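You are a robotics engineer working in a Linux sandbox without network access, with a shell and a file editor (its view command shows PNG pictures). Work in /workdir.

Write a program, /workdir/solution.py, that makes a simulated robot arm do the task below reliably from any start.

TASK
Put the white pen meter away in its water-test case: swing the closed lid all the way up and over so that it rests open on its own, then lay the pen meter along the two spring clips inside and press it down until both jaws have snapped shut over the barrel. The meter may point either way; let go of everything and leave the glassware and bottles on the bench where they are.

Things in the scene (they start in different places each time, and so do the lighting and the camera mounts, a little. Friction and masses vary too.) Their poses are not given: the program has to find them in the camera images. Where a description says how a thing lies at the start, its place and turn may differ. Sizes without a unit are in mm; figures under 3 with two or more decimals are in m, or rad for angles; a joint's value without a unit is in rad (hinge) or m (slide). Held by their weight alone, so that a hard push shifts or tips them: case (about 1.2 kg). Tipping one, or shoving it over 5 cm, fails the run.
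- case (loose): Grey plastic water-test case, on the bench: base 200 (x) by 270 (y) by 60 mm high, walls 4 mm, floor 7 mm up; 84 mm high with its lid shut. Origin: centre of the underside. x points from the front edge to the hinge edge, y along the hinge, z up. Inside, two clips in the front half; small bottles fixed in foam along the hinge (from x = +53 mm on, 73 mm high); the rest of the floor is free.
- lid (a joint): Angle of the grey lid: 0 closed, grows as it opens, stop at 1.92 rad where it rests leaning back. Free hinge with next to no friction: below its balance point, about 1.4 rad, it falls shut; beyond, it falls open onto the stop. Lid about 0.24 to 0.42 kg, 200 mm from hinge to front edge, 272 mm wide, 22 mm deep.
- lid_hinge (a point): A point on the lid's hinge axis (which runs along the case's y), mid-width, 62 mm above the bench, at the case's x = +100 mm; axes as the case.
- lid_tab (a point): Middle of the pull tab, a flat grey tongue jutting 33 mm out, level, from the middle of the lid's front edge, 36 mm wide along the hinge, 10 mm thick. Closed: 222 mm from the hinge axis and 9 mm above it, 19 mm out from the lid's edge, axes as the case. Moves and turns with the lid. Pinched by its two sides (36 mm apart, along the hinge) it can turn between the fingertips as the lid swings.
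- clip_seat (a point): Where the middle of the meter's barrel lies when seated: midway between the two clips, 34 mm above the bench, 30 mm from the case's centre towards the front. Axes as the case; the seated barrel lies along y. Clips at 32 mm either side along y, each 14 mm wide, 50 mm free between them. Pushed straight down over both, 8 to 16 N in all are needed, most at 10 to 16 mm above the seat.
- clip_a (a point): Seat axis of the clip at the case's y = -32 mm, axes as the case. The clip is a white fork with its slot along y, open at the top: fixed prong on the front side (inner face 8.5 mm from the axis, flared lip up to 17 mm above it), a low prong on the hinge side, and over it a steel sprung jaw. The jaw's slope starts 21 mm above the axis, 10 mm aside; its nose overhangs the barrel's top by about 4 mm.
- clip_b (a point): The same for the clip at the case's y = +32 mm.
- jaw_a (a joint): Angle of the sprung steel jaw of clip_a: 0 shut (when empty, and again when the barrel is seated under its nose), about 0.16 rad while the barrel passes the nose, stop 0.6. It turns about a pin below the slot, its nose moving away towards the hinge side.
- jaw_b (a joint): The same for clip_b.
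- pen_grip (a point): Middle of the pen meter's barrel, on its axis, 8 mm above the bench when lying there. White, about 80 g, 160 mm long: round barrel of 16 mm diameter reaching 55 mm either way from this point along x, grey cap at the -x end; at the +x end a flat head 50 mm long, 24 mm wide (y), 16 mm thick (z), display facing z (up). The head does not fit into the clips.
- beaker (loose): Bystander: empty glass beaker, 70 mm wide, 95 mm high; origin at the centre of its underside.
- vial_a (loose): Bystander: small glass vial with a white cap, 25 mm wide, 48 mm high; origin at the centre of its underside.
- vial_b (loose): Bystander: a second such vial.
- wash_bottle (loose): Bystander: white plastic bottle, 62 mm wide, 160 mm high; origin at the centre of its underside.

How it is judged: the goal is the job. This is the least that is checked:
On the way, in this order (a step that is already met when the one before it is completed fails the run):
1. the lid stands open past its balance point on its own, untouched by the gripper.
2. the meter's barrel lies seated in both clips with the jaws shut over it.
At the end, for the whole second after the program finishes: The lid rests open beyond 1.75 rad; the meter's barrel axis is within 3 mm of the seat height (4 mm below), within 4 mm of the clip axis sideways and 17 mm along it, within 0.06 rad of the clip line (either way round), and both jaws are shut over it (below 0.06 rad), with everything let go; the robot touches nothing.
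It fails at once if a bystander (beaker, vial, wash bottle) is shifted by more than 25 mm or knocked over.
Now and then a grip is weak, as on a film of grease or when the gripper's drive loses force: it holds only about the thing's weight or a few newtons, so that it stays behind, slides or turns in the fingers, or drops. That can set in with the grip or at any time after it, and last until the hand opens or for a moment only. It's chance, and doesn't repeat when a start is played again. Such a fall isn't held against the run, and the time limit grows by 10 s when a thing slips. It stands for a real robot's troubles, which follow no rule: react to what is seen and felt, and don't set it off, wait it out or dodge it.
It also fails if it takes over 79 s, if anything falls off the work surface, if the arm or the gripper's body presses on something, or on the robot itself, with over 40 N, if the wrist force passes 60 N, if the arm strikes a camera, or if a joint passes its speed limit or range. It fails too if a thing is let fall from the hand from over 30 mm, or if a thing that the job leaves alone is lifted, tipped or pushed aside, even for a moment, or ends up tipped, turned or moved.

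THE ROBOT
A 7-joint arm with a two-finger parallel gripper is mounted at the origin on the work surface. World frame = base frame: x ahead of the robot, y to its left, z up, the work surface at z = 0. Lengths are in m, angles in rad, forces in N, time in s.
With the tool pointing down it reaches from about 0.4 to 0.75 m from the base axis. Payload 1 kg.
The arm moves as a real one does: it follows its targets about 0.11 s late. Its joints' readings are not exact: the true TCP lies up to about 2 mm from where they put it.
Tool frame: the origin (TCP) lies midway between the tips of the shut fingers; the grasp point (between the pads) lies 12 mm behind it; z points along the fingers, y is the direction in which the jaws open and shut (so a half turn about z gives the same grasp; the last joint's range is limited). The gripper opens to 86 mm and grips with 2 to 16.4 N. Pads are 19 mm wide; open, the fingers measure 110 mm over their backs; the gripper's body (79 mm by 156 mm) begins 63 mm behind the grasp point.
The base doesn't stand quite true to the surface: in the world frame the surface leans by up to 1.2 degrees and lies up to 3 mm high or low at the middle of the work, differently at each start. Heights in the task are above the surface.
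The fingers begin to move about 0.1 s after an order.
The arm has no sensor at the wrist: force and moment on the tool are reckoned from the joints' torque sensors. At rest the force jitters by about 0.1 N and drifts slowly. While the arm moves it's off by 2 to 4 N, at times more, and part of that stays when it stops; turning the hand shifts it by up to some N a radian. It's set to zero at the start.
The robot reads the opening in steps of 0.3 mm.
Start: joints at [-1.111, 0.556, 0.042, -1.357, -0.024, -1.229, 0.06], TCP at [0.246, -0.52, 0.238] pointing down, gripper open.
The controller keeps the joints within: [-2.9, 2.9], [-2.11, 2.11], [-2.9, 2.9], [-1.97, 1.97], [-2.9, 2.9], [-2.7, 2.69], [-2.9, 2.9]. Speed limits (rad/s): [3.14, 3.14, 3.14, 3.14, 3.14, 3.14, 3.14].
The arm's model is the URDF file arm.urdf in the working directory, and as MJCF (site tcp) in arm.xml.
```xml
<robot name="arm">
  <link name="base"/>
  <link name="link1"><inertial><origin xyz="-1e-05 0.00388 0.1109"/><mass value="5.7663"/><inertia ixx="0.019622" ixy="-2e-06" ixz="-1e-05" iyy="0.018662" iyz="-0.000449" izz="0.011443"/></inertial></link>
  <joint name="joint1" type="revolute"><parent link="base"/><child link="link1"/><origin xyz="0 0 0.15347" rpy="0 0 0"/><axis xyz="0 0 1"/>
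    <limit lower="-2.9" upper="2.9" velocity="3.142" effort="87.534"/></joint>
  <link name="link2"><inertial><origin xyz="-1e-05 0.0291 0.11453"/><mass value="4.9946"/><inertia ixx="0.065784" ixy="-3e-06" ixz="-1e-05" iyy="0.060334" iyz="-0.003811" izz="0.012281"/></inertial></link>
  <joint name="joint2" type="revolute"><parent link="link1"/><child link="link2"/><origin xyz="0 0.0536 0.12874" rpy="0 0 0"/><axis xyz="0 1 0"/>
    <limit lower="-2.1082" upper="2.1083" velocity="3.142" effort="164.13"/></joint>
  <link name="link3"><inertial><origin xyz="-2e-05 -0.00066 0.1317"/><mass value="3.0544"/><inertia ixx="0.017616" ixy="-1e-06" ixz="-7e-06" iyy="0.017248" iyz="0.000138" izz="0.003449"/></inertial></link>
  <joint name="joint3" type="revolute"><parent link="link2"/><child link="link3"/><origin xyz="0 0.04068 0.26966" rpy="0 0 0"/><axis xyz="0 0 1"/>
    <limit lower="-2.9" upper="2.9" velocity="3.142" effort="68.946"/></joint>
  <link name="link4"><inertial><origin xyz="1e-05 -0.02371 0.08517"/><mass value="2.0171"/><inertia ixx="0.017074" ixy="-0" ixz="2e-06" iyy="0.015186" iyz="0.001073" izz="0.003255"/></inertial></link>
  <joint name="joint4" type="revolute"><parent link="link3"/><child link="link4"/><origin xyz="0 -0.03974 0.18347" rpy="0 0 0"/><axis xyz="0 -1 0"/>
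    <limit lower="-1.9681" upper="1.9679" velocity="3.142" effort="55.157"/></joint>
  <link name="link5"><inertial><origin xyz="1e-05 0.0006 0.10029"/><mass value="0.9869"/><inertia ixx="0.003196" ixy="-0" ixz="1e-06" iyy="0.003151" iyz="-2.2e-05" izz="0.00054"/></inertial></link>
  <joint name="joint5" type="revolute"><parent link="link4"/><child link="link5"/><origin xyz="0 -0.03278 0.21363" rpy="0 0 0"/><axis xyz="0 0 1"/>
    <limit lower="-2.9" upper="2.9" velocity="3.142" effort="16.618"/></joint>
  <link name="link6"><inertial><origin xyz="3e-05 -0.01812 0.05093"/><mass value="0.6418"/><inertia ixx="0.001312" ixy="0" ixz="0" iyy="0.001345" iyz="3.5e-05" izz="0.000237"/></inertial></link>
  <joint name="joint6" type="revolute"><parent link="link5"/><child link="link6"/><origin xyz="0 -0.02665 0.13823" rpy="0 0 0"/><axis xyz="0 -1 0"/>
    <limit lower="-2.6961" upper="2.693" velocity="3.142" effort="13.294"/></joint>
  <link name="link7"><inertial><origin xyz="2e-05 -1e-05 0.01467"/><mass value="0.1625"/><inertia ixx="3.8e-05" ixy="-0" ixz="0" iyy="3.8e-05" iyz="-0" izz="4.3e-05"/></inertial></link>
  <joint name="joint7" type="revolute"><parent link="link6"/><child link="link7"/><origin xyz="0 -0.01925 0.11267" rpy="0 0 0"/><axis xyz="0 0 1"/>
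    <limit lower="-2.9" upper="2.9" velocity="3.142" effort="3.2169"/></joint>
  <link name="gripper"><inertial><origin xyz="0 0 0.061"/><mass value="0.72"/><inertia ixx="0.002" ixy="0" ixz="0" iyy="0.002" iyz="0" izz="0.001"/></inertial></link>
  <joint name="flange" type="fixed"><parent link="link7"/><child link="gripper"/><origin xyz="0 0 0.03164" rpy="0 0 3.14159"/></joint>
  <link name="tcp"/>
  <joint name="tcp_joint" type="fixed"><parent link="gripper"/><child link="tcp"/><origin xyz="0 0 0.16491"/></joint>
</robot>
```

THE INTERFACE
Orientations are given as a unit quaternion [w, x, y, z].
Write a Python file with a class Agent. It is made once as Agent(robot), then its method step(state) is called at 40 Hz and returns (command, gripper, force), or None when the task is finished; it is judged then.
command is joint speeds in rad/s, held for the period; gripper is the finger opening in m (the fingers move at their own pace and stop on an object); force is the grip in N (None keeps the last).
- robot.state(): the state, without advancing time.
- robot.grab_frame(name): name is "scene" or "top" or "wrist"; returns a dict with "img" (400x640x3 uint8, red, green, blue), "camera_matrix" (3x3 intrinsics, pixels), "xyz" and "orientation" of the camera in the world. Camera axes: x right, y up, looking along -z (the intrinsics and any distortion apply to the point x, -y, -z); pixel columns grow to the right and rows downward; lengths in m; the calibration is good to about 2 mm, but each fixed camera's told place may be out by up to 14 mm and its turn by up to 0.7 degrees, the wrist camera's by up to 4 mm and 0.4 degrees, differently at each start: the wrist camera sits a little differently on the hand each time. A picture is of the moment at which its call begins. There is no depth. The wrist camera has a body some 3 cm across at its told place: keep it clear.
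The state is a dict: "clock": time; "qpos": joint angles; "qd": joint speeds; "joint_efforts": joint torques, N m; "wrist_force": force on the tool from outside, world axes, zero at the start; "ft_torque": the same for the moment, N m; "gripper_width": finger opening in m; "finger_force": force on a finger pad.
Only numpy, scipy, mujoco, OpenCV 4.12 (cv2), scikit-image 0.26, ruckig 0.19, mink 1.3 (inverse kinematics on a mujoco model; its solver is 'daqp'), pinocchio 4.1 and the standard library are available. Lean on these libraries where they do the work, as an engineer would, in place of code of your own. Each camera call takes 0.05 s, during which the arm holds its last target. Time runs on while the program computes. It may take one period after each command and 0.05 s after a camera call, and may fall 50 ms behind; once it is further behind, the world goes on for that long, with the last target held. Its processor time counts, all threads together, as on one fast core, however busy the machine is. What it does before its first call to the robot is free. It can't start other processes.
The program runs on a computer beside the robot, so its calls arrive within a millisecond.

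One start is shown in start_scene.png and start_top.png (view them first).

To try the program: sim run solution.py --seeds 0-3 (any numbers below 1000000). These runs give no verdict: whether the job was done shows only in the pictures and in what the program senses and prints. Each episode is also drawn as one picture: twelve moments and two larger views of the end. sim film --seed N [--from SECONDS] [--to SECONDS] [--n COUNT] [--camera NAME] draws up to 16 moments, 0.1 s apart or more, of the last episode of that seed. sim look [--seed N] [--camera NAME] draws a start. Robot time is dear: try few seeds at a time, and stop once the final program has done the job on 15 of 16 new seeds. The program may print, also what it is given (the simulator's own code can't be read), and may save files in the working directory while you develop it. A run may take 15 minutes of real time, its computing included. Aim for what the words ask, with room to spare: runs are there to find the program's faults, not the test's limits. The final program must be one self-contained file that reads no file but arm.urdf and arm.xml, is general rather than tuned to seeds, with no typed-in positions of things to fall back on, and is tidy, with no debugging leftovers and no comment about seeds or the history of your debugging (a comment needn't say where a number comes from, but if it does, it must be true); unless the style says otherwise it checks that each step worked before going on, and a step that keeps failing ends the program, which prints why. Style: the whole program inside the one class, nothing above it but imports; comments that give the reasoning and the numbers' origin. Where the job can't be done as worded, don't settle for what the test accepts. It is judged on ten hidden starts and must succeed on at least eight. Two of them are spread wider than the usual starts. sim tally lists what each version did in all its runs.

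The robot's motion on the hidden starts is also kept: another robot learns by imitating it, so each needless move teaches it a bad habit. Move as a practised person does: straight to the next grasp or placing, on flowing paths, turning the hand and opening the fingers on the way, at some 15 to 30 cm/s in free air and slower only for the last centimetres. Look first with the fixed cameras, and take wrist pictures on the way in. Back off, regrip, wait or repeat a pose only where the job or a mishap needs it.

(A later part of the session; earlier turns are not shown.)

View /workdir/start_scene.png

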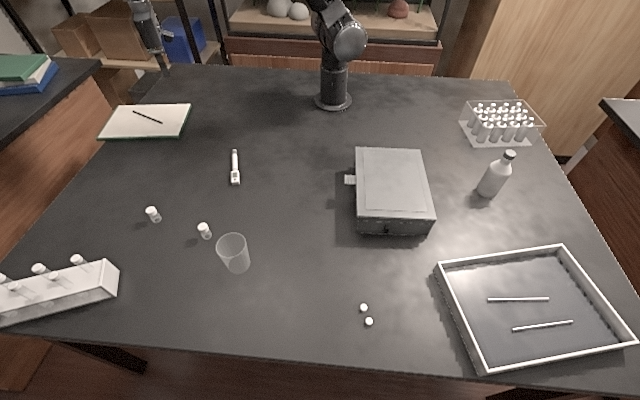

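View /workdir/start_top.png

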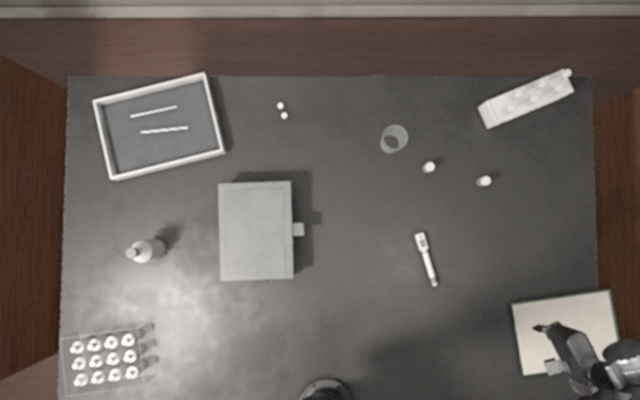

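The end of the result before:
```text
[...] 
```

```bash
cd /workdir; mkdir -p L; for s in $(seq 4 19); do cp looks/top_$s.png L/top_$s.png; done; for n in $(seq 45 75); do cp looks/top_$n.png L/top_$((n-25)).png; done; for n in $(seq 76 100); do mv pics/look_$n.png L/top_$((n-25)).png; done; for n in $(seq 21 43); do cp looks/wrist_$n.png L/wrist_$((n-1)).png; done; cp looks/top_44.png L/wrist_43.png; rm -r looks; rm pics/look_*
cat > t3.py <<'E'
import pickle,glob,numpy as np,cv2,time
from scipy.spatial.transform import Rotation as R
cv2.setNumThreads(1)
np.set_printoptions(precision=3,suppress=True)
D=pickle.load(open(sorted(glob.glob('data/g_*'))[1],'rb'))
def proj(f,P):
    Rc=R.from_quat(f['orientation'],scalar_first=True).as_matrix()*[1,-1,-1]
    c=(P-f['xyz'])@Rc; u=c@f['camera_matrix'].T; return u[...,:2]/u[...,2:]
def plan(f,z,c,ang,n,res):
    Rc=R.from_quat(f['orientation'],scalar_first=True).as_matrix()*[1,-1,-1]
    ex=np.array([np.cos(ang),np.sin(ang),0])*res;ey=np.array([-np.sin(ang),np.cos(ang),0])*res
    o=np.array([*c,z])-(ex+ey)*(n-1)/2
    H=f['camera_matrix']@Rc.T@np.c_[ex,ey,o-f['xyz']]
    return cv2.warpPerspective(f['g'],H,(n,n),flags=cv2.INTER_LINEAR|cv2.WARP_INVERSE_MAP,borderMode=cv2.BORDER_REPLICATE),o,ex,ey
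def sh(a,dx,dy,m=40): return a[m+dy:a.shape[0]-m+dy,m+dx:a.shape[1]-m+dx]
def lid(im):
    gx=np.clip(cv2.Sobel(im,-1,1,0,scale=.125),-8,8);gy=np.clip(cv2.Sobel(im,-1,0,1,scale=.125),-8,8)
    e=lambda g,k:np.sqrt(np.abs(cv2.blur(g,k))/8)
    a,b,c,d=e(gx,(1,61)),e(gy,(45,1)),e(gx,(1,7)),e(gy,(5,1))
    S=sh(a,-25,0)+sh(a,25,0)+sh(b,0,-34)+sh(b,0,34)-sh(cv2.blur(abs(gx)+abs(gy),(43,61)),0,0)/4
    return [S+(sh(c,-34*s,0)+sh(d,-30*s,4)+sh(d,-30*s,-4))/3 for s in(1,-1)]
def pen(im):
    a=cv2.blur(im,(3,3))
    r=np.sqrt(np.maximum(a-np.maximum(np.roll(a,5,0),np.roll(a,-5,0)),0))
    out=[]
    for s in(1,-1):
        body=np.minimum.reduce([sh(r,k*s,0) for k in (-6,-2,2,6,10,24)])
        beyond=np.maximum(sh(r,-18*s,0),sh(r,31*s,0))
        wide=np.sqrt(np.maximum(sum(sh(im,20*s,k)-sh(im,-8*s,k)+sh(im,23*s,k)-sh(im,-11*s,k) for k in(-2,2))/4,0))
        out.append(body-beyond+.5*wide)
    return out
def search(f,z,fn,step):
    best=[]
    for ang in np.radians(np.arange(0,180,step)):
        im,o,ex,ey=plan(f,z,(.55,0),ang,330,.004)
        for k,S in enumerate(fn(im)):
          for _ in range(2):
            _,v,_,(i,j)=cv2.minMaxLoc(S);best.append((v,*(o+ex*(i+40)+ey*(j+40))[:2],ang+k*np.pi));cv2.circle(S,(i,j),25,0,-1)
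    best=np.array(sorted(best,reverse=True)); b=best[0]
    oth=best[np.linalg.norm(best[:,1:3]-b[1:3],axis=1)>.09]
    fl=best[np.cos(best[:,3]-b[3])<0]
    return b,oth[0,0],fl[0,0]
f=D['top'];ims=[]
for s in range(4,76):
    a=cv2.imread(f'L/top_{s}.png');f['g']=cv2.cvtColor(a,cv2.COLOR_BGR2GRAY).astype(np.float32)
    t=time.time();b,o,fl=search(f,.084,lid,3);t1=time.time();p,po,pf=search(f,.012,pen,5)
    print(s,b,round(o,1),round(fl,1),'r %.2f'%np.hypot(*b[1:3]),p,round(po,1),round(pf,1),'r %.2f'%np.hypot(*p[1:3]),'%.2f %.2f'%(t1-t,time.time()-t1))
    for q,z,c in((b,.084,(0,0,255)),(p,.01,(0,200,0))):
        cv2.arrowedLine(a,proj(f,np.r_[q[1:3],z]).astype(int),proj(f,np.r_[q[1:3]+.06*np.r_[np.cos(q[3]),np.sin(q[3])],z]).astype(int),c,2,tipLength=.4)
    ims.append(cv2.resize(a[70:350,110:550],None,fx=.5,fy=.5,interpolation=cv2.INTER_AREA))
cv2.imwrite('m.png',np.vstack([np.hstack(ims[i*8:i*8+8]) for i in range(9)]))
E
python t3.py
```

View /workdir/m.png

```text
4 [4.707 0.547 0.174 1.152] 3.4 4.2 r 0.57 [14.573  0.533 -0.213  6.196] 9.8 11.4 r 0.57 0.19 0.06
5 [4.745 0.587 0.038 1.309] 2.9 4.0 r 0.59 [14.14   0.514 -0.406  5.236] 9.0 10.6 r 0.66 0.17 0.08
6 [4.755 0.558 0.086 1.361] 3.1 4.0 r 0.56 [14.591  0.544 -0.323  2.007] 10.2 11.2 r 0.63 0.13 0.06
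7 [4.745 0.515 0.144 1.257] 3.3 3.9 r 0.53 [15.265  0.51  -0.297  3.84 ] 8.4 11.0 r 0.59 0.13 0.06
8 [4.642 0.469 0.102 1.676] 3.1 3.9 r 0.48 [15.054  0.5   -0.342  4.712] 10.7 9.9 r 0.61 0.16 0.09
9 [4.692 0.504 0.177 1.728] 3.4 4.1 r 0.53 [14.656  0.499 -0.218  0.785] 9.7 11.0 r 0.54 0.17 0.09
10 [4.71  0.567 0.043 1.152] 3.2 4.0 r 0.57 [14.008  0.485 -0.332  4.538] 10.4 10.6 r 0.59 0.16 0.08
11 [4.596 0.637 0.052 1.1  ] 3.3 3.9 r 0.64 [15.253  0.495 -0.344  2.793] 10.7 11.4 r 0.60 0.19 0.08
12 [4.742 0.473 0.186 1.204] 3.6 4.0 r 0.51 [14.798  0.565 -0.238  3.665] 8.9 9.0 r 0.61 0.18 0.09
13 [ 4.682  0.61  -0.001  1.309] 3.1 4.0 r 0.61 [14.893  0.471 -0.203  5.585] 10.2 10.2 r 0.51 0.18 0.10
14 [ 4.689  0.672 -0.005  1.78 ] 3.4 4.1 r 0.67 [15.584  0.685 -0.191  3.578] 8.0 10.7 r 0.71 0.18 0.08
15 [4.738 0.539 0.062 1.1  ] 3.4 4.1 r 0.54 [13.35   0.509 -0.291  3.229] 8.1 9.8 r 0.59 0.17 0.08
16 [4.739 0.482 0.172 1.361] 3.8 4.1 r 0.51 [14.68   0.609 -0.288  2.793] 9.8 10.1 r 0.67 0.18 0.07
17 [4.718 0.54  0.078 1.361] 3.0 4.1 r 0.55 [14.823  0.448 -0.201  0.785] 9.9 10.9 r 0.49 0.16 0.09
18 [4.72  0.676 0.041 1.1  ] 3.4 4.1 r 0.68 [13.817  0.554 -0.185  5.847] 10.0 10.0 r 0.58 0.17 0.08
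19 [4.724 0.567 0.17  1.152] 3.5 4.0 r 0.59 [12.08   0.417 -0.344  1.833] 10.5 11.1 r 0.54 0.14 0.06
20 [4.616 0.595 0.136 1.518] 3.1 3.9 r 0.61 [12.506  0.423 -0.289  5.672] 9.5 10.2 r 0.51 0.15 0.07
21 [4.723 0.555 0.035 1.152] 3.3 4.1 r 0.56 [14.827  0.566 -0.233  5.76 ] 7.1 10.3 r 0.61 0.12 0.06
22 [4.728 0.655 0.1   1.623] 3.2 4.0 r 0.66 [15.312  0.51  -0.369  1.833] 7.7 9.4 r 0.63 0.14 0.06
23 [4.687 0.527 0.091 1.152] 3.4 3.9 r 0.53 [14.492  0.615 -0.174  0.349] 8.3 8.3 r 0.64 0.12 0.06
24 [4.752 0.524 0.113 1.466] 3.1 4.0 r 0.54 [15.332  0.533 -0.385  1.396] 8.5 10.1 r 0.66 0.14 0.07
25 [ 4.715  0.58  -0.055  1.414] 3.7 4.1 r 0.58 [14.722  0.567 -0.263  2.443] 9.7 10.7 r 0.63 0.12 0.06
26 [4.728 0.611 0.093 1.623] 3.3 4.0 r 0.62 [14.162  0.576 -0.331  2.793] 10.1 10.1 r 0.66 0.14 0.06
27 [ 4.72   0.693 -0.016  1.309] 3.4 4.1 r 0.69 [14.821  0.58  -0.205  2.793] 8.5 11.2 r 0.61 0.12 0.06
28 [4.728 0.624 0.009 1.1  ] 3.8 4.0 r 0.62 [15.85   0.547 -0.153  4.887] 8.9 12.2 r 0.57 0.15 0.07
29 [4.738 0.473 0.044 1.309] 3.3 4.0 r 0.47 [14.996  0.454 -0.363  1.222] 9.4 10.3 r 0.58 0.12 0.06
30 [4.743 0.492 0.034 1.571] 3.5 4.0 r 0.49 [13.227  0.466 -0.28   5.149] 10.3 10.3 r 0.54 0.15 0.06
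31 [4.469 0.481 0.053 1.466] 3.1 3.7 r 0.48 [15.537  0.618 -0.25   4.538] 11.0 10.7 r 0.67 0.12 0.06
32 [4.727 0.67  0.132 1.361] 3.0 4.0 r 0.68 [14.136  0.559 -0.194  3.84 ] 8.2 9.4 r 0.59 0.14 0.07
33 [4.703 0.538 0.086 1.257] 2.9 4.0 r 0.54 [14.903  0.622 -0.214  5.061] 9.7 10.1 r 0.66 0.13 0.06
34 [4.74  0.536 0.062 1.571] 3.5 4.0 r 0.54 [14.511  0.551 -0.291  1.484] 8.9 10.7 r 0.62 0.15 0.06
35 [ 4.485  0.521 -0.022  1.833] 3.0 3.7 r 0.52 [15.621  0.541 -0.418  2.443] 10.5 10.5 r 0.68 0.13 0.07
36 [ 4.702  0.581 -0.023  1.414] 3.3 4.0 r 0.58 [14.033  0.518 -0.159  5.847] 8.6 9.6 r 0.54 0.12 0.06
37 [4.762 0.462 0.017 1.676] 3.3 4.1 r 0.46 [14.091  0.46  -0.238  4.712] 9.1 10.4 r 0.52 0.14 0.07
38 [4.724 0.696 0.118 1.571] 3.7 3.9 r 0.71 [14.809  0.522 -0.434  0.087] 8.5 9.6 r 0.68 0.14 0.07
39 [ 4.68   0.646 -0.018  1.361] 3.2 4.1 r 0.65 [13.462  0.58  -0.278  4.014] 9.1 10.8 r 0.64 0.14 0.06
40 [4.747 0.516 0.026 1.152] 3.5 4.1 r 0.52 [14.212  0.546 -0.299  4.8  ] 10.3 11.4 r 0.62 0.14 0.08
41 [4.784 0.524 0.124 1.728] 3.1 4.0 r 0.54 [14.271  0.526 -0.211  3.403] 8.1 11.1 r 0.57 0.15 0.07
42 [4.748 0.603 0.017 1.623] 3.2 4.1 r 0.60 [14.793  0.572 -0.254  6.109] 9.3 11.1 r 0.63 0.14 0.07
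43 [4.75  0.579 0.059 1.728] 3.0 4.2 r 0.58 [14.34   0.517 -0.316  2.88 ] 9.5 9.7 r 0.61 0.14 0.06
44 [4.713 0.576 0.069 1.885] 3.2 4.0 r 0.58 [15.612  0.466 -0.354  2.531] 9.3 12.3 r 0.58 0.14 0.06
45 [4.766 0.633 0.076 1.728] 3.1 4.0 r 0.64 [15.362  0.596 -0.372  1.396] 10.9 9.7 r 0.70 0.13 0.07
46 [4.734 0.632 0.034 1.571] 3.1 4.0 r 0.63 [15.802  0.636 -0.23   1.484] 11.7 10.3 r 0.68 0.15 0.10
47 [4.748 0.645 0.086 1.204] 3.2 4.0 r 0.65 [15.442  0.591 -0.347  0.262] 9.6 10.2 r 0.69 0.14 0.06
48 [ 4.752  0.561 -0.021  1.623] 3.3 4.0 r 0.56 [14.968  0.449 -0.248  4.8  ] 8.4 10.6 r 0.51 0.15 0.08
49 [4.766 0.485 0.139 1.623] 3.1 4.0 r 0.50 [15.127  0.439 -0.271  4.538] 10.4 11.3 r 0.52 0.15 0.06
50 [4.698 0.523 0.141 1.885] 3.3 4.0 r 0.54 [14.433  0.553 -0.37   0.524] 9.7 10.8 r 0.67 0.16 0.09
51 [4.744 0.635 0.151 1.257] 3.3 4.0 r 0.65 [14.84   0.544 -0.342  0.785] 9.4 11.5 r 0.64 0.13 0.06
52 [4.749 0.567 0.065 1.1  ] 3.5 4.0 r 0.57 [14.604  0.654 -0.283  4.014] 9.6 8.4 r 0.71 0.16 0.07
53 [4.732 0.633 0.145 1.833] 3.2 4.0 r 0.65 [14.099  0.641 -0.162  4.014] 9.5 10.1 r 0.66 0.13 0.07
54 [ 4.586  0.488 -0.022  1.571] 3.0 3.8 r 0.49 [14.918  0.355 -0.309  6.109] 10.2 10.2 r 0.47 0.15 0.07
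55 [4.693 0.574 0.133 1.257] 3.2 3.9 r 0.59 [14.739  0.552 -0.279  3.054] 10.5 10.5 r 0.62 0.14 0.06
56 [4.688 0.501 0.065 1.676] 3.3 3.9 r 0.51 [14.186  0.552 -0.303  2.705] 11.7 11.7 r 0.63 0.17 0.07
57 [ 4.754  0.587 -0.01   1.361] 3.4 4.0 r 0.59 [15.847  0.44  -0.242  3.491] 11.6 12.0 r 0.50 0.16 0.06
58 [4.703 0.48  0.101 1.257] 3.4 4.1 r 0.49 [14.742  0.449 -0.381  4.887] 9.4 12.5 r 0.59 0.15 0.08
59 [4.787 0.507 0.077 1.361] 3.1 4.0 r 0.51 [15.586  0.575 -0.376  1.134] 7.4 9.8 r 0.69 0.14 0.07
60 [ 4.694  0.507 -0.016  1.885] 3.7 4.1 r 0.51 [10.794  0.46  -0.322  5.149] 9.8 9.0 r 0.56 0.14 0.08
61 [4.626 0.489 0.055 1.623] 3.1 4.0 r 0.49 [15.016  0.532 -0.1    5.847] 8.2 12.3 r 0.54 0.15 0.06
62 [4.745 0.592 0.206 1.361] 3.0 3.9 r 0.63 [13.541  0.49  -0.147  2.182] 11.0 11.0 r 0.51 0.14 0.07
63 [4.76  0.601 0.176 1.518] 3.0 4.0 r 0.63 [14.556  0.562 -0.323  0.436] 9.3 10.7 r 0.65 0.15 0.07
64 [4.785 0.534 0.071 1.361] 3.1 4.2 r 0.54 [15.168  0.545 -0.214  6.196] 11.5 10.3 r 0.59 0.16 0.06
65 [4.726 0.621 0.198 1.257] 3.4 3.9 r 0.65 [15.432  0.52  -0.186  3.316] 8.8 11.5 r 0.55 0.17 0.09
66 [4.754 0.692 0.106 1.571] 3.1 4.0 r 0.70 [14.524  0.606 -0.196  2.094] 10.0 9.9 r 0.64 0.18 0.06
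67 [4.753 0.481 0.045 1.309] 2.9 4.2 r 0.48 [15.014  0.508 -0.181  3.927] 10.0 10.1 r 0.54 0.12 0.05
68 [4.774 0.559 0.095 1.623] 3.7 4.0 r 0.57 [14.821  0.638 -0.294  2.356] 9.7 9.8 r 0.70 0.14 0.06
69 [4.745 0.58  0.082 1.676] 3.6 4.0 r 0.59 [14.112  0.565 -0.219  2.618] 8.7 11.4 r 0.61 0.12 0.05
70 [4.729 0.584 0.003 1.833] 3.1 4.2 r 0.58 [12.168  0.512 -0.382  4.712] 8.6 9.8 r 0.64 0.14 0.07
71 [4.711 0.477 0.13  1.623] 3.0 4.1 r 0.49 [13.855  0.506 -0.343  6.196] 9.8 9.8 r 0.61 0.12 0.05
72 [ 4.753  0.476 -0.083  1.152] 3.0 4.0 r 0.48 [14.415  0.471 -0.379  1.309] 9.8 10.5 r 0.60 0.13 0.05
73 [4.716 0.478 0.033 1.885] 3.8 4.0 r 0.48 [14.755  0.467 -0.355  4.8  ] 9.9 11.9 r 0.59 0.13 0.06
74 [4.757 0.603 0.105 1.623] 3.0 4.1 r 0.61 [15.313  0.456 -0.149  3.316] 8.7 10.7 r 0.48 0.11 0.05
75 [4.747 0.656 0.122 1.676] 3.8 4.0 r 0.67 [14.728  0.621 -0.204  0.785] 10.1 10.1 r 0.65 0.13 0.06
```

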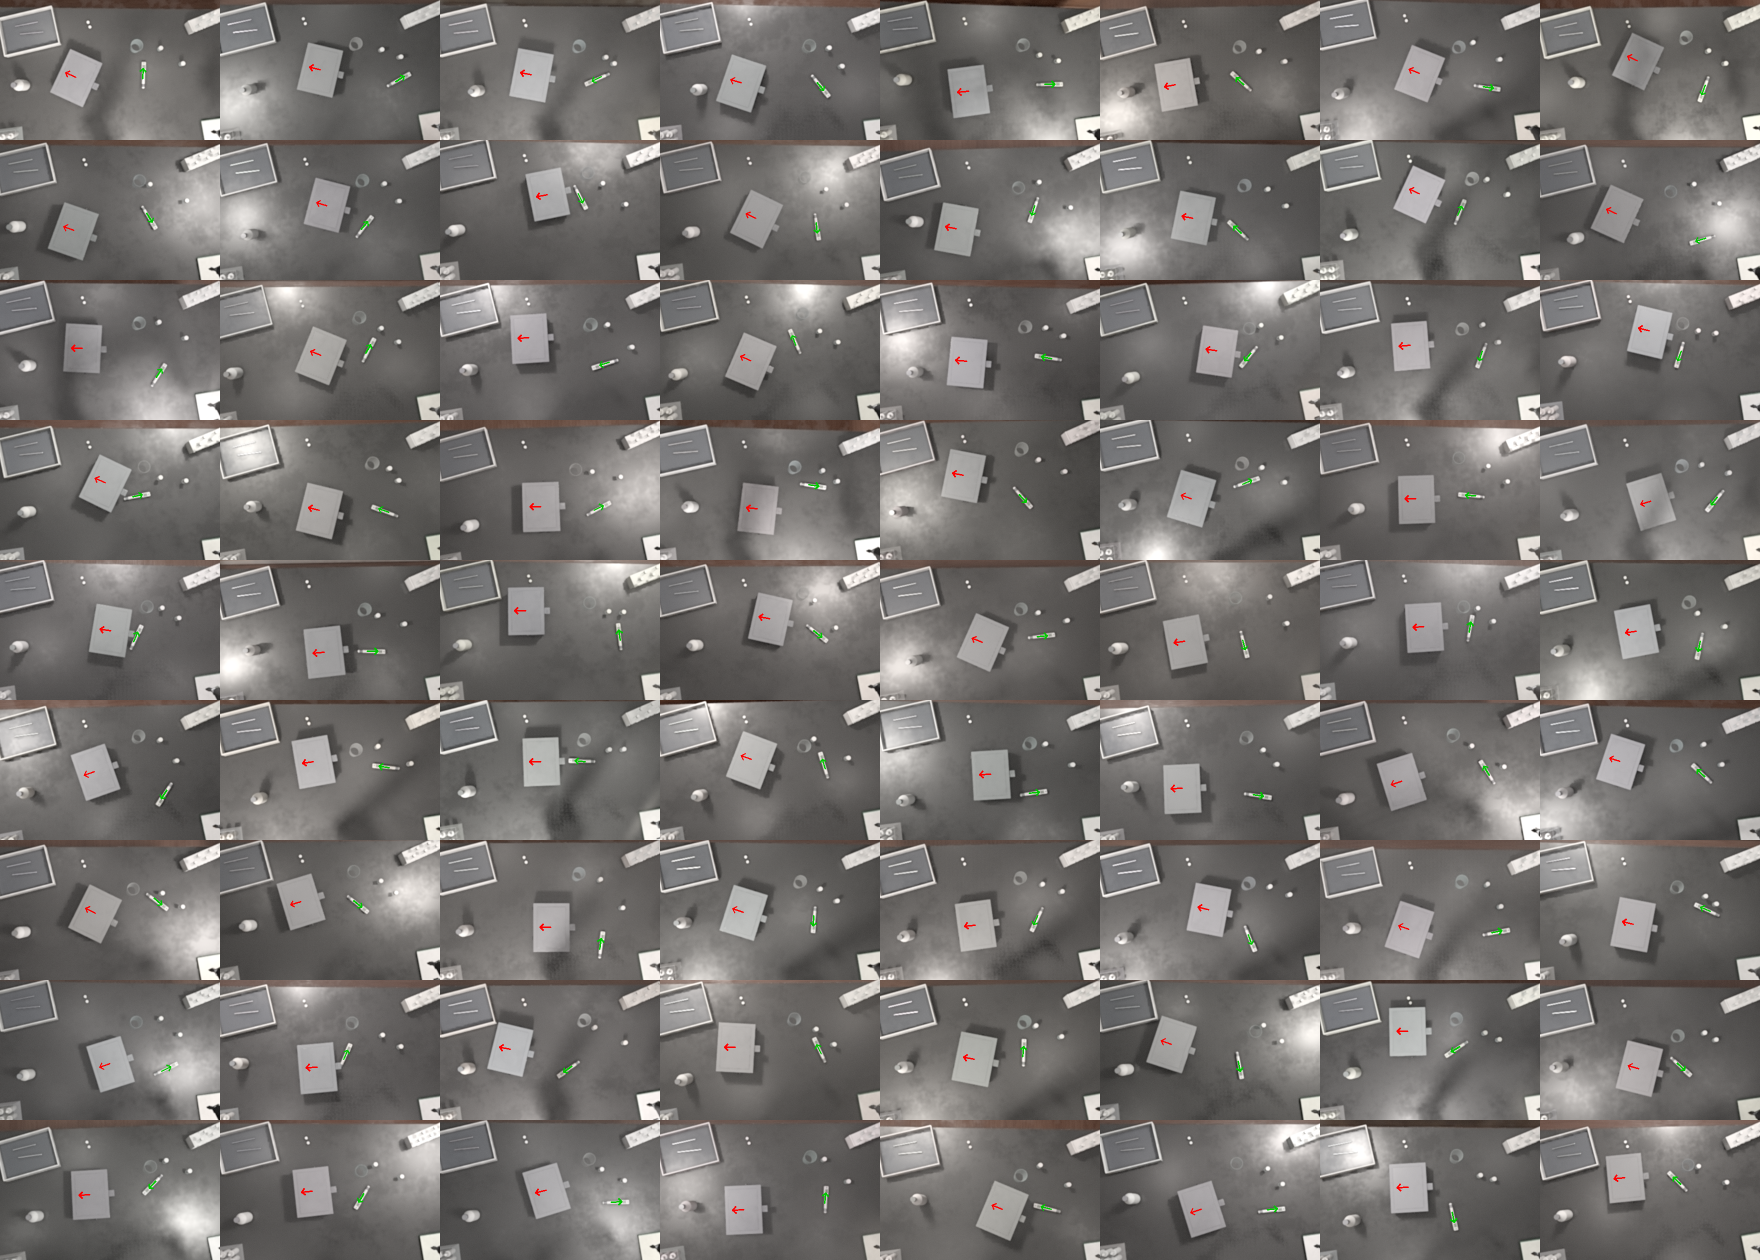

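```bash
cd /workdir; cat > probe.py <<'E'
import numpy as np, pickle, time, cv2, mujoco, mink
from scipy.spatial.transform import Rotation as R
E
sed -n '/^def proj/,/^    return b,oth/p' t3.py >> probe.py; cat >> probe.py <<'E'
class Agent:
    def __init__(s, robot):
        s.r=robot; s.m=mujoco.MjModel.from_xml_path('arm.xml'); s.c=mink.Configuration(s.m); s.g=s.run(); s.log=[]; s.fr=[]
        s.t=mink.FrameTask('tcp','site',1.,.3); s.p=mink.PostureTask(s.m,[0,0,.003,0,0,0,0]); s.p.set_target(np.zeros(7)); s.lim=[mink.ConfigurationLimit(s.m)]
    def step(s,st):
        s.st=st; o=next(s.g,None)
        if o is None: pickle.dump((s.log,s.fr),open(f'data/p_{time.time():.3f}.pkl','wb'))
        else: s.log.append((st,o,s.c.q.copy()))
        return o
    def grab(s,n):
        st=s.r.state(); f=s.r.grab_frame(n); s.fr.append((n,st,dict(f))); return f
    def run(s):
        f=s.grab('top'); s.grab('scene'); s.grab('wrist'); f['g']=cv2.cvtColor(f['img'],cv2.COLOR_RGB2GRAY).astype(np.float32)
        b=search(f,.084,lid,3)[0]; print(b, s.r.state()['clock'])
        s.c.update(s.st['qpos']); T=s.c.get_transform_frame_to_world('tcp','site'); M=T.rotation().as_matrix()
        a=np.r_[T.translation(),np.arctan2(M[1,0],M[0,0]),0,0]
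        tab=np.r_[b[1:3]-.122*np.r_[np.cos(b[3]),np.sin(b[3])],.15,b[3]-np.pi,0,0]; k=0
        for d,T,w in (([0,0,0.04,0,0,0],2.6,.086),([0,0,-.04,0,0,0],1,.056),([0,0,0,1.4,0,.25],1.8,.056),([0,0.08,0.03,2.8,-.25,0],1.8,.036),([0,0.08,0.03,2.8,-.25,0],.6,.016)):
            g=tab+d; n=int(T*40)
            for i in range(1,n+1):
                u=i/n; x=a+(g-a)*(3*u*u-2*u**3)
                s.t.set_target(mink.SE3.from_rotation_and_translation(mink.SO3.from_matrix(R.from_euler('ZYX',x[3:]+[0,0,np.pi]).as_matrix()),x[:3]))
                v=mink.solve_ik(s.c,[s.t,s.p],.025,'daqp',1e-4,limits=s.lim); s.c.integrate_inplace(v,.025)
                k+=1
                if k%14==0 and k>40: s.grab('wrist')
                yield v,w,10
            a=g
E
sim run probe.py --seeds 0-1
cat > t4.py <<'E'
import pickle,glob,numpy as np,mujoco,cv2
from scipy.spatial.transform import Rotation as R
np.set_printoptions(precision=4,suppress=True,linewidth=170)
m=mujoco.MjModel.from_xml_path('arm.xml');d=mujoco.MjData(m)
def fk(q):
    d.qpos[:]=q;mujoco.mj_kinematics(m,d);return d.site_xpos[0].copy(),d.site_xmat[0].reshape(3,3).copy()
log,fr=pickle.load(open(sorted(glob.glob('data/p_*'))[0],'rb'))
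for i,(st,o,q) in enumerate(log):
    if i<4 or 36<i<62 or i%12==0 or i>305: print(i,round(st['clock'],3),'cmd %.3f qd %.3f'%(o[0][0],st['qd'][0]),(q-st['qpos']),((fk(q)[0]-fk(st['qpos'])[0])*1e3).round(1),st['wrist_force'].round(1),round(st['gripper_width'],4))
for n,st,f in fr[2:]:
    p,Rt=fk(st['qpos']);print(round(st['clock'],2),Rt.T@(f['xyz']-p)*1e3,(R.from_matrix(Rt.T)*R.from_quat(f['orientation'],scalar_first=True)).as_rotvec())
im=[f['img'][...,::-1] for n,st,f in fr[3::2]][:9]
cv2.imwrite('m.png',np.vstack([np.hstack(im[i*3:i*3+3]) for i in range(3)]))
E
python t4.py; python -c "import matplotlib"
```

View /workdir/m.png

```text
seed 0: ran (10.32 s, 0.07 s of it while the program computed)
  peaks (forces smoothed over 0.04 s; joint_speed as a share of its limit): {'wrist_N': 3.16, 'joint_speed': 0.45}
  printed:
    [4.75244904 0.58866974 0.02743448 1.09955743] 0.225
seed 1: ran (10.34 s, 0.09 s of it while the program computed)
  peaks (forces smoothed over 0.04 s; joint_speed as a share of its limit): {'wrist_N': 2.93, 'joint_speed': 0.46}
  printed:
    [4.74444103 0.44487399 0.14879692 1.88495559] 0.2417
seed 0 drawn, picture: /workdir/pics/film_4_0.png
seed 1 drawn, picture: /workdir/pics/film_4_1.png
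2 run
0 0.0 cmd 0.268 qd -0.005 [ 0.0067 -0.0119 -0.0084 -0.0217  0.0012  0.0305 -0.0002] [0.  0.1 0. ] [0. 0. 0.] 0.0856
1 0.25 cmd 0.075 qd -0.002 [ 0.0086 -0.0106 -0.0098 -0.0234  0.0026  0.0307  0.0005] [ 0.3  1.2 -1.2] [-0.7 -0.8  1.2] 0.0856
2 0.275 cmd 0.089 qd -0.002 [ 0.0108 -0.0105 -0.0116 -0.0243  0.0038  0.0305  0.002 ] [ 0.7  2.1 -1.5] [-1.2 -0.2  2.2] 0.0856
3 0.3 cmd 0.108 qd 0.027 [ 0.0133 -0.0103 -0.0132 -0.0232  0.005   0.0234  0.0044] [ 0.6  4.2 -1.2] [-0.8 -2.3  1.6] 0.0856
12 0.525 cmd 0.262 qd 0.194 [ 0.0304 -0.0042 -0.0115 -0.03    0.0101  0.0124  0.0381] [ 7.6 15.4 -7.2] [-1.3 -1.5 -0.1] 0.0856
24 0.825 cmd 0.429 qd 0.373 [ 0.0506 -0.0085 -0.0103 -0.0453  0.0085  0.0193  0.0815] [12.7 25.3 -9.8] [-0.1 -0.2  0.9] 0.0856
36 1.125 cmd 0.550 qd 0.510 [ 0.0668 -0.0068 -0.0056 -0.0448  0.0055  0.0197  0.1173] [ 16.1  31.9 -10.6] [ 0.8 -0.6  0.1] 0.0856
37 1.15 cmd 0.557 qd 0.519 [ 0.0679 -0.0062 -0.0051 -0.0441  0.0052  0.0194  0.1198] [ 16.3  32.3 -10.7] [ 1.  -1.1 -0.1] 0.0856
38 1.175 cmd 0.564 qd 0.529 [ 0.0688 -0.0057 -0.0047 -0.0433  0.0049  0.0191  0.1222] [ 16.4  32.7 -10.7] [ 0.8 -0.9  0.6] 0.0856
39 1.2 cmd 0.570 qd 0.539 [ 0.0698 -0.005  -0.0041 -0.0425  0.0046  0.0188  0.1245] [ 16.6  33.  -10.8] [ 1.6 -0.2  0. ] 0.0856
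40 1.225 cmd 0.576 qd 0.547 [ 0.0707 -0.0043 -0.0036 -0.0415  0.0044  0.0185  0.1266] [ 16.8  33.3 -10.8] [ 1.6 -1.5  0.1] 0.0856
41 1.25 cmd 0.581 qd 0.552 [ 0.0715 -0.0037 -0.0031 -0.0405  0.0041  0.0181  0.1288] [ 16.9  33.7 -10.8] [ 1.  -1.8  1. ] 0.0856
42 1.325 cmd 0.586 qd 0.439 [ 0.0463  0.0028 -0.003  -0.0278  0.002   0.0129  0.092 ] [  9.1  22.1 -10. ] [1.  0.6 0.7] 0.0856
43 1.35 cmd 0.590 qd 0.361 [ 0.0511  0.0026 -0.0041 -0.0295  0.0005  0.0142  0.1038] [  9.6  23.5 -10.3] [2.1 1.  0.5] 0.0856
44 1.375 cmd 0.594 qd 0.311 [ 0.0576  0.0019 -0.0036 -0.0314  0.0009  0.0138  0.1138] [ 11.1  26.8 -10.6] [ 2.1  0.1 -0.2] 0.0856
45 1.4 cmd 0.597 qd 0.317 [ 0.0649  0.0013 -0.0019 -0.0326  0.0024  0.0133  0.1216] [ 13.7  30.8 -10.8] [ 1.6 -0.7 -0.4] 0.0856
46 1.425 cmd 0.600 qd 0.399 [ 0.0711  0.0013  0.0007 -0.0326  0.0032  0.0136  0.1274] [ 16.7  33.9 -10.9] [ 0.6 -2.  -0. ] 0.0856
47 1.45 cmd 0.601 qd 0.494 [ 0.0749  0.0017  0.0029 -0.0315  0.0034  0.0143  0.132 ] [ 18.9  35.7 -10.9] [-0.2 -2.9  0.2] 0.0856
48 1.475 cmd 0.603 qd 0.573 [ 0.0766  0.0025  0.0037 -0.0302  0.0028  0.0148  0.1353] [ 19.7  36.2 -10.9] [-0.5 -2.1  0.1] 0.0856
49 1.5 cmd 0.603 qd 0.621 [ 0.0767  0.0035  0.0033 -0.0289  0.0021  0.0142  0.1379] [ 19.1  36.  -10.9] [ 0.8 -0.7  0.1] 0.0856
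50 1.525 cmd 0.604 qd 0.640 [ 0.0759  0.0044  0.0025 -0.0278  0.0012  0.0132  0.1398] [ 17.9  35.4 -10.9] [ 1.8 -1.1  1.2] 0.0856
51 1.55 cmd 0.603 qd 0.627 [ 0.075   0.0054  0.0022 -0.0265  0.0007  0.0122  0.1413] [ 17.1  35.  -11. ] [ 2.2 -0.6  0.1] 0.0856
52 1.575 cmd 0.602 qd 0.600 [ 0.0746  0.0065  0.0026 -0.0249  0.0005  0.0118  0.1424] [ 16.9  34.8 -11. ] [ 1.8 -0.4  0.5] 0.0856
53 1.6 cmd 0.600 qd 0.575 [ 0.075   0.0077  0.0036 -0.0232  0.0006  0.0115  0.1431] [ 17.4  35.2 -11.2] [ 2.4  0.2 -0.1] 0.0856
54 1.625 cmd 0.598 qd 0.570 [ 0.0757  0.0089  0.0048 -0.0214  0.0008  0.0111  0.1436] [ 18.   35.7 -11.2] [ 2.4 -0.8  0.4] 0.0856
55 1.65 cmd 0.595 qd 0.583 [ 0.0762  0.01    0.0057 -0.0197  0.0008  0.0105  0.1439] [ 18.4  36.1 -11.3] [ 3.2 -1.1 -0.4] 0.0856
56 1.725 cmd 0.591 qd 0.488 [ 0.0478  0.0117  0.0039 -0.0138 -0.0012  0.0065  0.1004] [  9.8  23.3 -10.1] [ 3.1  0.7 -0.5] 0.0856
57 1.75 cmd 0.587 qd 0.391 [ 0.0515  0.0127  0.0035 -0.0132 -0.0023  0.0066  0.1116] [ 10.4  24.4 -10.3] [ 4.6  2.1 -1.1] 0.0856
58 1.775 cmd 0.583 qd 0.313 [ 0.0573  0.0134  0.0053 -0.0126 -0.0016  0.0064  0.1207] [ 12.5  27.7 -10.7] [ 4.1  0.5 -0.8] 0.0856
59 1.8 cmd 0.577 qd 0.300 [ 0.0643  0.0144  0.0083 -0.0117 -0.0003  0.0062  0.1273] [ 15.5  31.9 -11.1] [ 2.6 -2.5 -0.1] 0.0856
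60 1.825 cmd 0.571 qd 0.371 [ 0.0704  0.0156  0.0109 -0.0103  0.0007  0.0063  0.1317] [ 18.3  35.6 -11.4] [ 1.6 -4.2  0.5] 0.0856
61 1.85 cmd 0.565 qd 0.492 [ 0.0738  0.0171  0.0122 -0.0086  0.0007  0.0063  0.1346] [ 19.7  37.3 -11.7] [ 0.7 -4.8  0.2] 0.0856
72 2.175 cmd 0.464 qd 0.279 [ 0.047   0.0316  0.008   0.0129 -0.0059 -0.0014  0.1042] [ 13.6  22.6 -12. ] [ 3.8 -0.1 -0.6] 0.0856
84 2.525 cmd 0.307 qd 0.281 [ 0.026   0.0301  0.0086  0.0142 -0.0042 -0.008   0.0624] [  6.8  15.7 -11.6] [ 4.5 -2.6  0.6] 0.0856
96 2.825 cmd 0.123 qd 0.187 [ 0.019   0.0293  0.0091  0.0148 -0.0047 -0.0082  0.0471] [  5.2  12.9 -11.5] [ 3.7 -3.3  1. ] 0.0856
108 3.175 cmd -0.003 qd 0.009 [-0.0006  0.0172  0.0042 -0.0108 -0.0002  0.0066  0.0026] [ -4.    2.2 -12.9] [ 5.1 -3.4 -0.1] 0.0856
120 3.525 cmd -0.000 qd -0.003 [-0.0002  0.0275  0.0024 -0.0293  0.0021  0.0325 -0.0001] [ -7.1   2.4 -23.9] [ 3.2 -2.5  1. ] 0.0562
132 3.875 cmd -0.002 qd -0.009 [-0.0008  0.029   0.0023 -0.0246  0.0025  0.0294 -0.0002] [ -7.6   2.2 -22.9] [ 4.  -3.7  1.2] 0.0559
144 4.225 cmd -0.006 qd 0.005 [-0.0018  0.0135  0.0025 -0.0121  0.002   0.0052 -0.    ] [ -6.8   1.5 -10.9] [ 4.5 -2.6  1. ] 0.0559
156 4.575 cmd -0.063 qd -0.031 [-0.0062 -0.0062  0.0116 -0.0219 -0.0083  0.0138 -0.0515] [-5.   1.5 -3.1] [ 3.7 -3.   0.2] 0.0559
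168 4.925 cmd -0.179 qd -0.089 [-0.0139 -0.0073  0.0173 -0.0266 -0.003   0.0185 -0.0842] [-5.6  2.  -4.2] [ 2.7 -1.1 -0.2] 0.0559
180 5.225 cmd -0.318 qd -0.269 [-0.038  -0.0136  0.0335 -0.0295  0.0215  0.0191 -0.1651] [-5.6  2.9 -2.6] [ 1.2 -1.1  1.5] 0.0559
192 5.575 cmd -0.286 qd -0.326 [-0.0395 -0.0013  0.0281 -0.0091  0.0453 -0.0078 -0.1766] [-5.2  4.  -3.2] [-0.6  0.   0.5] 0.0559
204 5.925 cmd -0.059 qd -0.162 [-0.0141  0.0112  0.0014  0.015   0.0436 -0.0274 -0.1275] [-1.5  3.7 -1.9] [-1.8 -0.4  0.4] 0.0559
216 6.275 cmd 0.179 qd 0.047 [ 0.0213  0.0222 -0.0323  0.0102  0.0305 -0.013  -0.0365] [-3.7  3.2 -8.7] [-3.   0.1  0.1] 0.0559
228 6.625 cmd 0.181 qd 0.143 [ 0.0229  0.0133 -0.0115  0.0002 -0.0039 -0.011  -0.0495] [-5.   7.2 -7.3] [-4.3 -0.3  1.1] 0.0363
240 6.975 cmd 0.180 qd 0.106 [ 0.0188  0.0031 -0.001  -0.0085 -0.02   -0.0038 -0.0752] [-5.4  6.  -4.6] [-5.8 -0.1  1.4] 0.036
252 7.325 cmd 0.125 qd 0.120 [ 0.0113 -0.0049  0.009  -0.0235 -0.011   0.0104 -0.0803] [-6.7  9.  -4.7] [-6.6 -3.3 -0.5] 0.036
264 7.625 cmd 0.042 qd 0.066 [ 0.0073 -0.0095  0.0133 -0.029   0.0026  0.018  -0.1237] [-6.6 11.8 -3.9] [-6.7 -3.3 -1.2] 0.036
276 7.975 cmd 0.035 qd 0.026 [ 0.0036 -0.0026  0.0063 -0.0206  0.0219  0.01   -0.099 ] [-6.4 10.5 -5.1] [-7.9 -6.3 -0.8] 0.036
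288 8.325 cmd 0.123 qd 0.086 [ 0.0132  0.0067 -0.0182 -0.0094  0.018   0.0014 -0.0278] [-6.5  2.1 -6.4] [-8.3 -7.4  0.3] 0.036
300 8.675 cmd 0.076 qd 0.085 [ 0.0103  0.0147 -0.0127 -0.0039  0.011  -0.0032 -0.0072] [-5.4  1.9 -9.1] [-8.1 -7.3 -0.6] 0.0164
306 8.825 cmd 0.060 qd 0.074 [ 0.0083  0.0175 -0.0099 -0.0055  0.0094 -0.0022 -0.0059] [ -5.9   1.9 -11.1] [-8.  -6.8 -1. ] 0.0159
307 8.85 cmd 0.057 qd 0.074 [ 0.0079  0.0178 -0.0094 -0.0058  0.0091 -0.0021 -0.0057] [ -6.    1.9 -11.4] [-8.1 -6.7 -0.7] 0.0159
308 8.925 cmd 0.055 qd 0.038 [ 0.0048  0.0165 -0.0053 -0.0074  0.0067 -0.0017 -0.0036] [ -6.2   1.9 -11.3] [-7.8 -6.8 -0.6] 0.0159
309 8.95 cmd 0.053 qd 0.034 [ 0.0052  0.0161 -0.0059 -0.0072  0.007  -0.0016 -0.0039] [ -6.1   1.8 -10.9] [-8.4 -7.  -0.7] 0.0159
310 8.975 cmd 0.051 qd 0.038 [ 0.0057  0.0157 -0.0064 -0.0069  0.0072 -0.0015 -0.0041] [ -5.9   1.8 -10.7] [-8.1 -7.4 -0.6] 0.0159
311 9.0 cmd 0.049 qd 0.042 [ 0.0059  0.0154 -0.0066 -0.0067  0.0073 -0.0014 -0.0042] [ -5.8   1.9 -10.4] [-8.3 -7.3 -0.6] 0.0159
0.1 [  79.1342    5.2225 -144.4349] [2.056  2.0568 0.3187]
1.25 [  79.1036    5.2513 -144.4123] [2.0558 2.0569 0.3188]
1.65 [  79.116     5.2661 -144.4015] [2.0558 2.0568 0.3188]
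2.05 [  79.132     5.2395 -144.3861] [2.0559 2.0568 0.3188]
2.45 [  79.1264    5.2524 -144.3898] [2.0559 2.0568 0.3187]
2.85 [  79.1506    5.2455 -144.4093] [2.0559 2.0569 0.3188]
3.25 [  79.1296    5.2567 -144.4022] [2.0559 2.0568 0.3188]
3.65 [  79.0988    5.2728 -144.3845] [2.0558 2.0568 0.3188]
4.05 [  79.0951    5.2426 -144.4043] [2.0559 2.0567 0.3188]
4.45 [  79.0998    5.25   -144.3951] [2.0558 2.0568 0.3188]
4.85 [  79.1187    5.2514 -144.414 ] [2.0559 2.0568 0.3188]
5.25 [  79.1408    5.2759 -144.4074] [2.0558 2.0569 0.3188]
5.65 [  79.1447    5.2533 -144.4022] [2.0558 2.0569 0.3187]
6.05 [  79.1311    5.2785 -144.4063] [2.0558 2.0569 0.3187]
6.45 [  79.1294    5.2669 -144.3967] [2.0558 2.0569 0.3188]
6.85 [  79.1287    5.2717 -144.4006] [2.0558 2.0568 0.3187]
7.25 [  79.1341    5.2757 -144.4149] [2.0558 2.0569 0.3187]
7.65 [  79.11      5.2875 -144.3926] [2.0558 2.0568 0.3188]
8.05 [  79.1258    5.2542 -144.3875] [2.0559 2.0568 0.3188]
8.45 [  79.1153    5.2721 -144.4295] [2.0558 2.0569 0.3187]
8.85 [  79.1299    5.2623 -144.4487] [2.0558 2.0568 0.3187]
Traceback (most recent call last):
  File "<string>", line 1, in <module>
    import matplotlib
ModuleNotFoundError: No module named 'matplotlib'
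```

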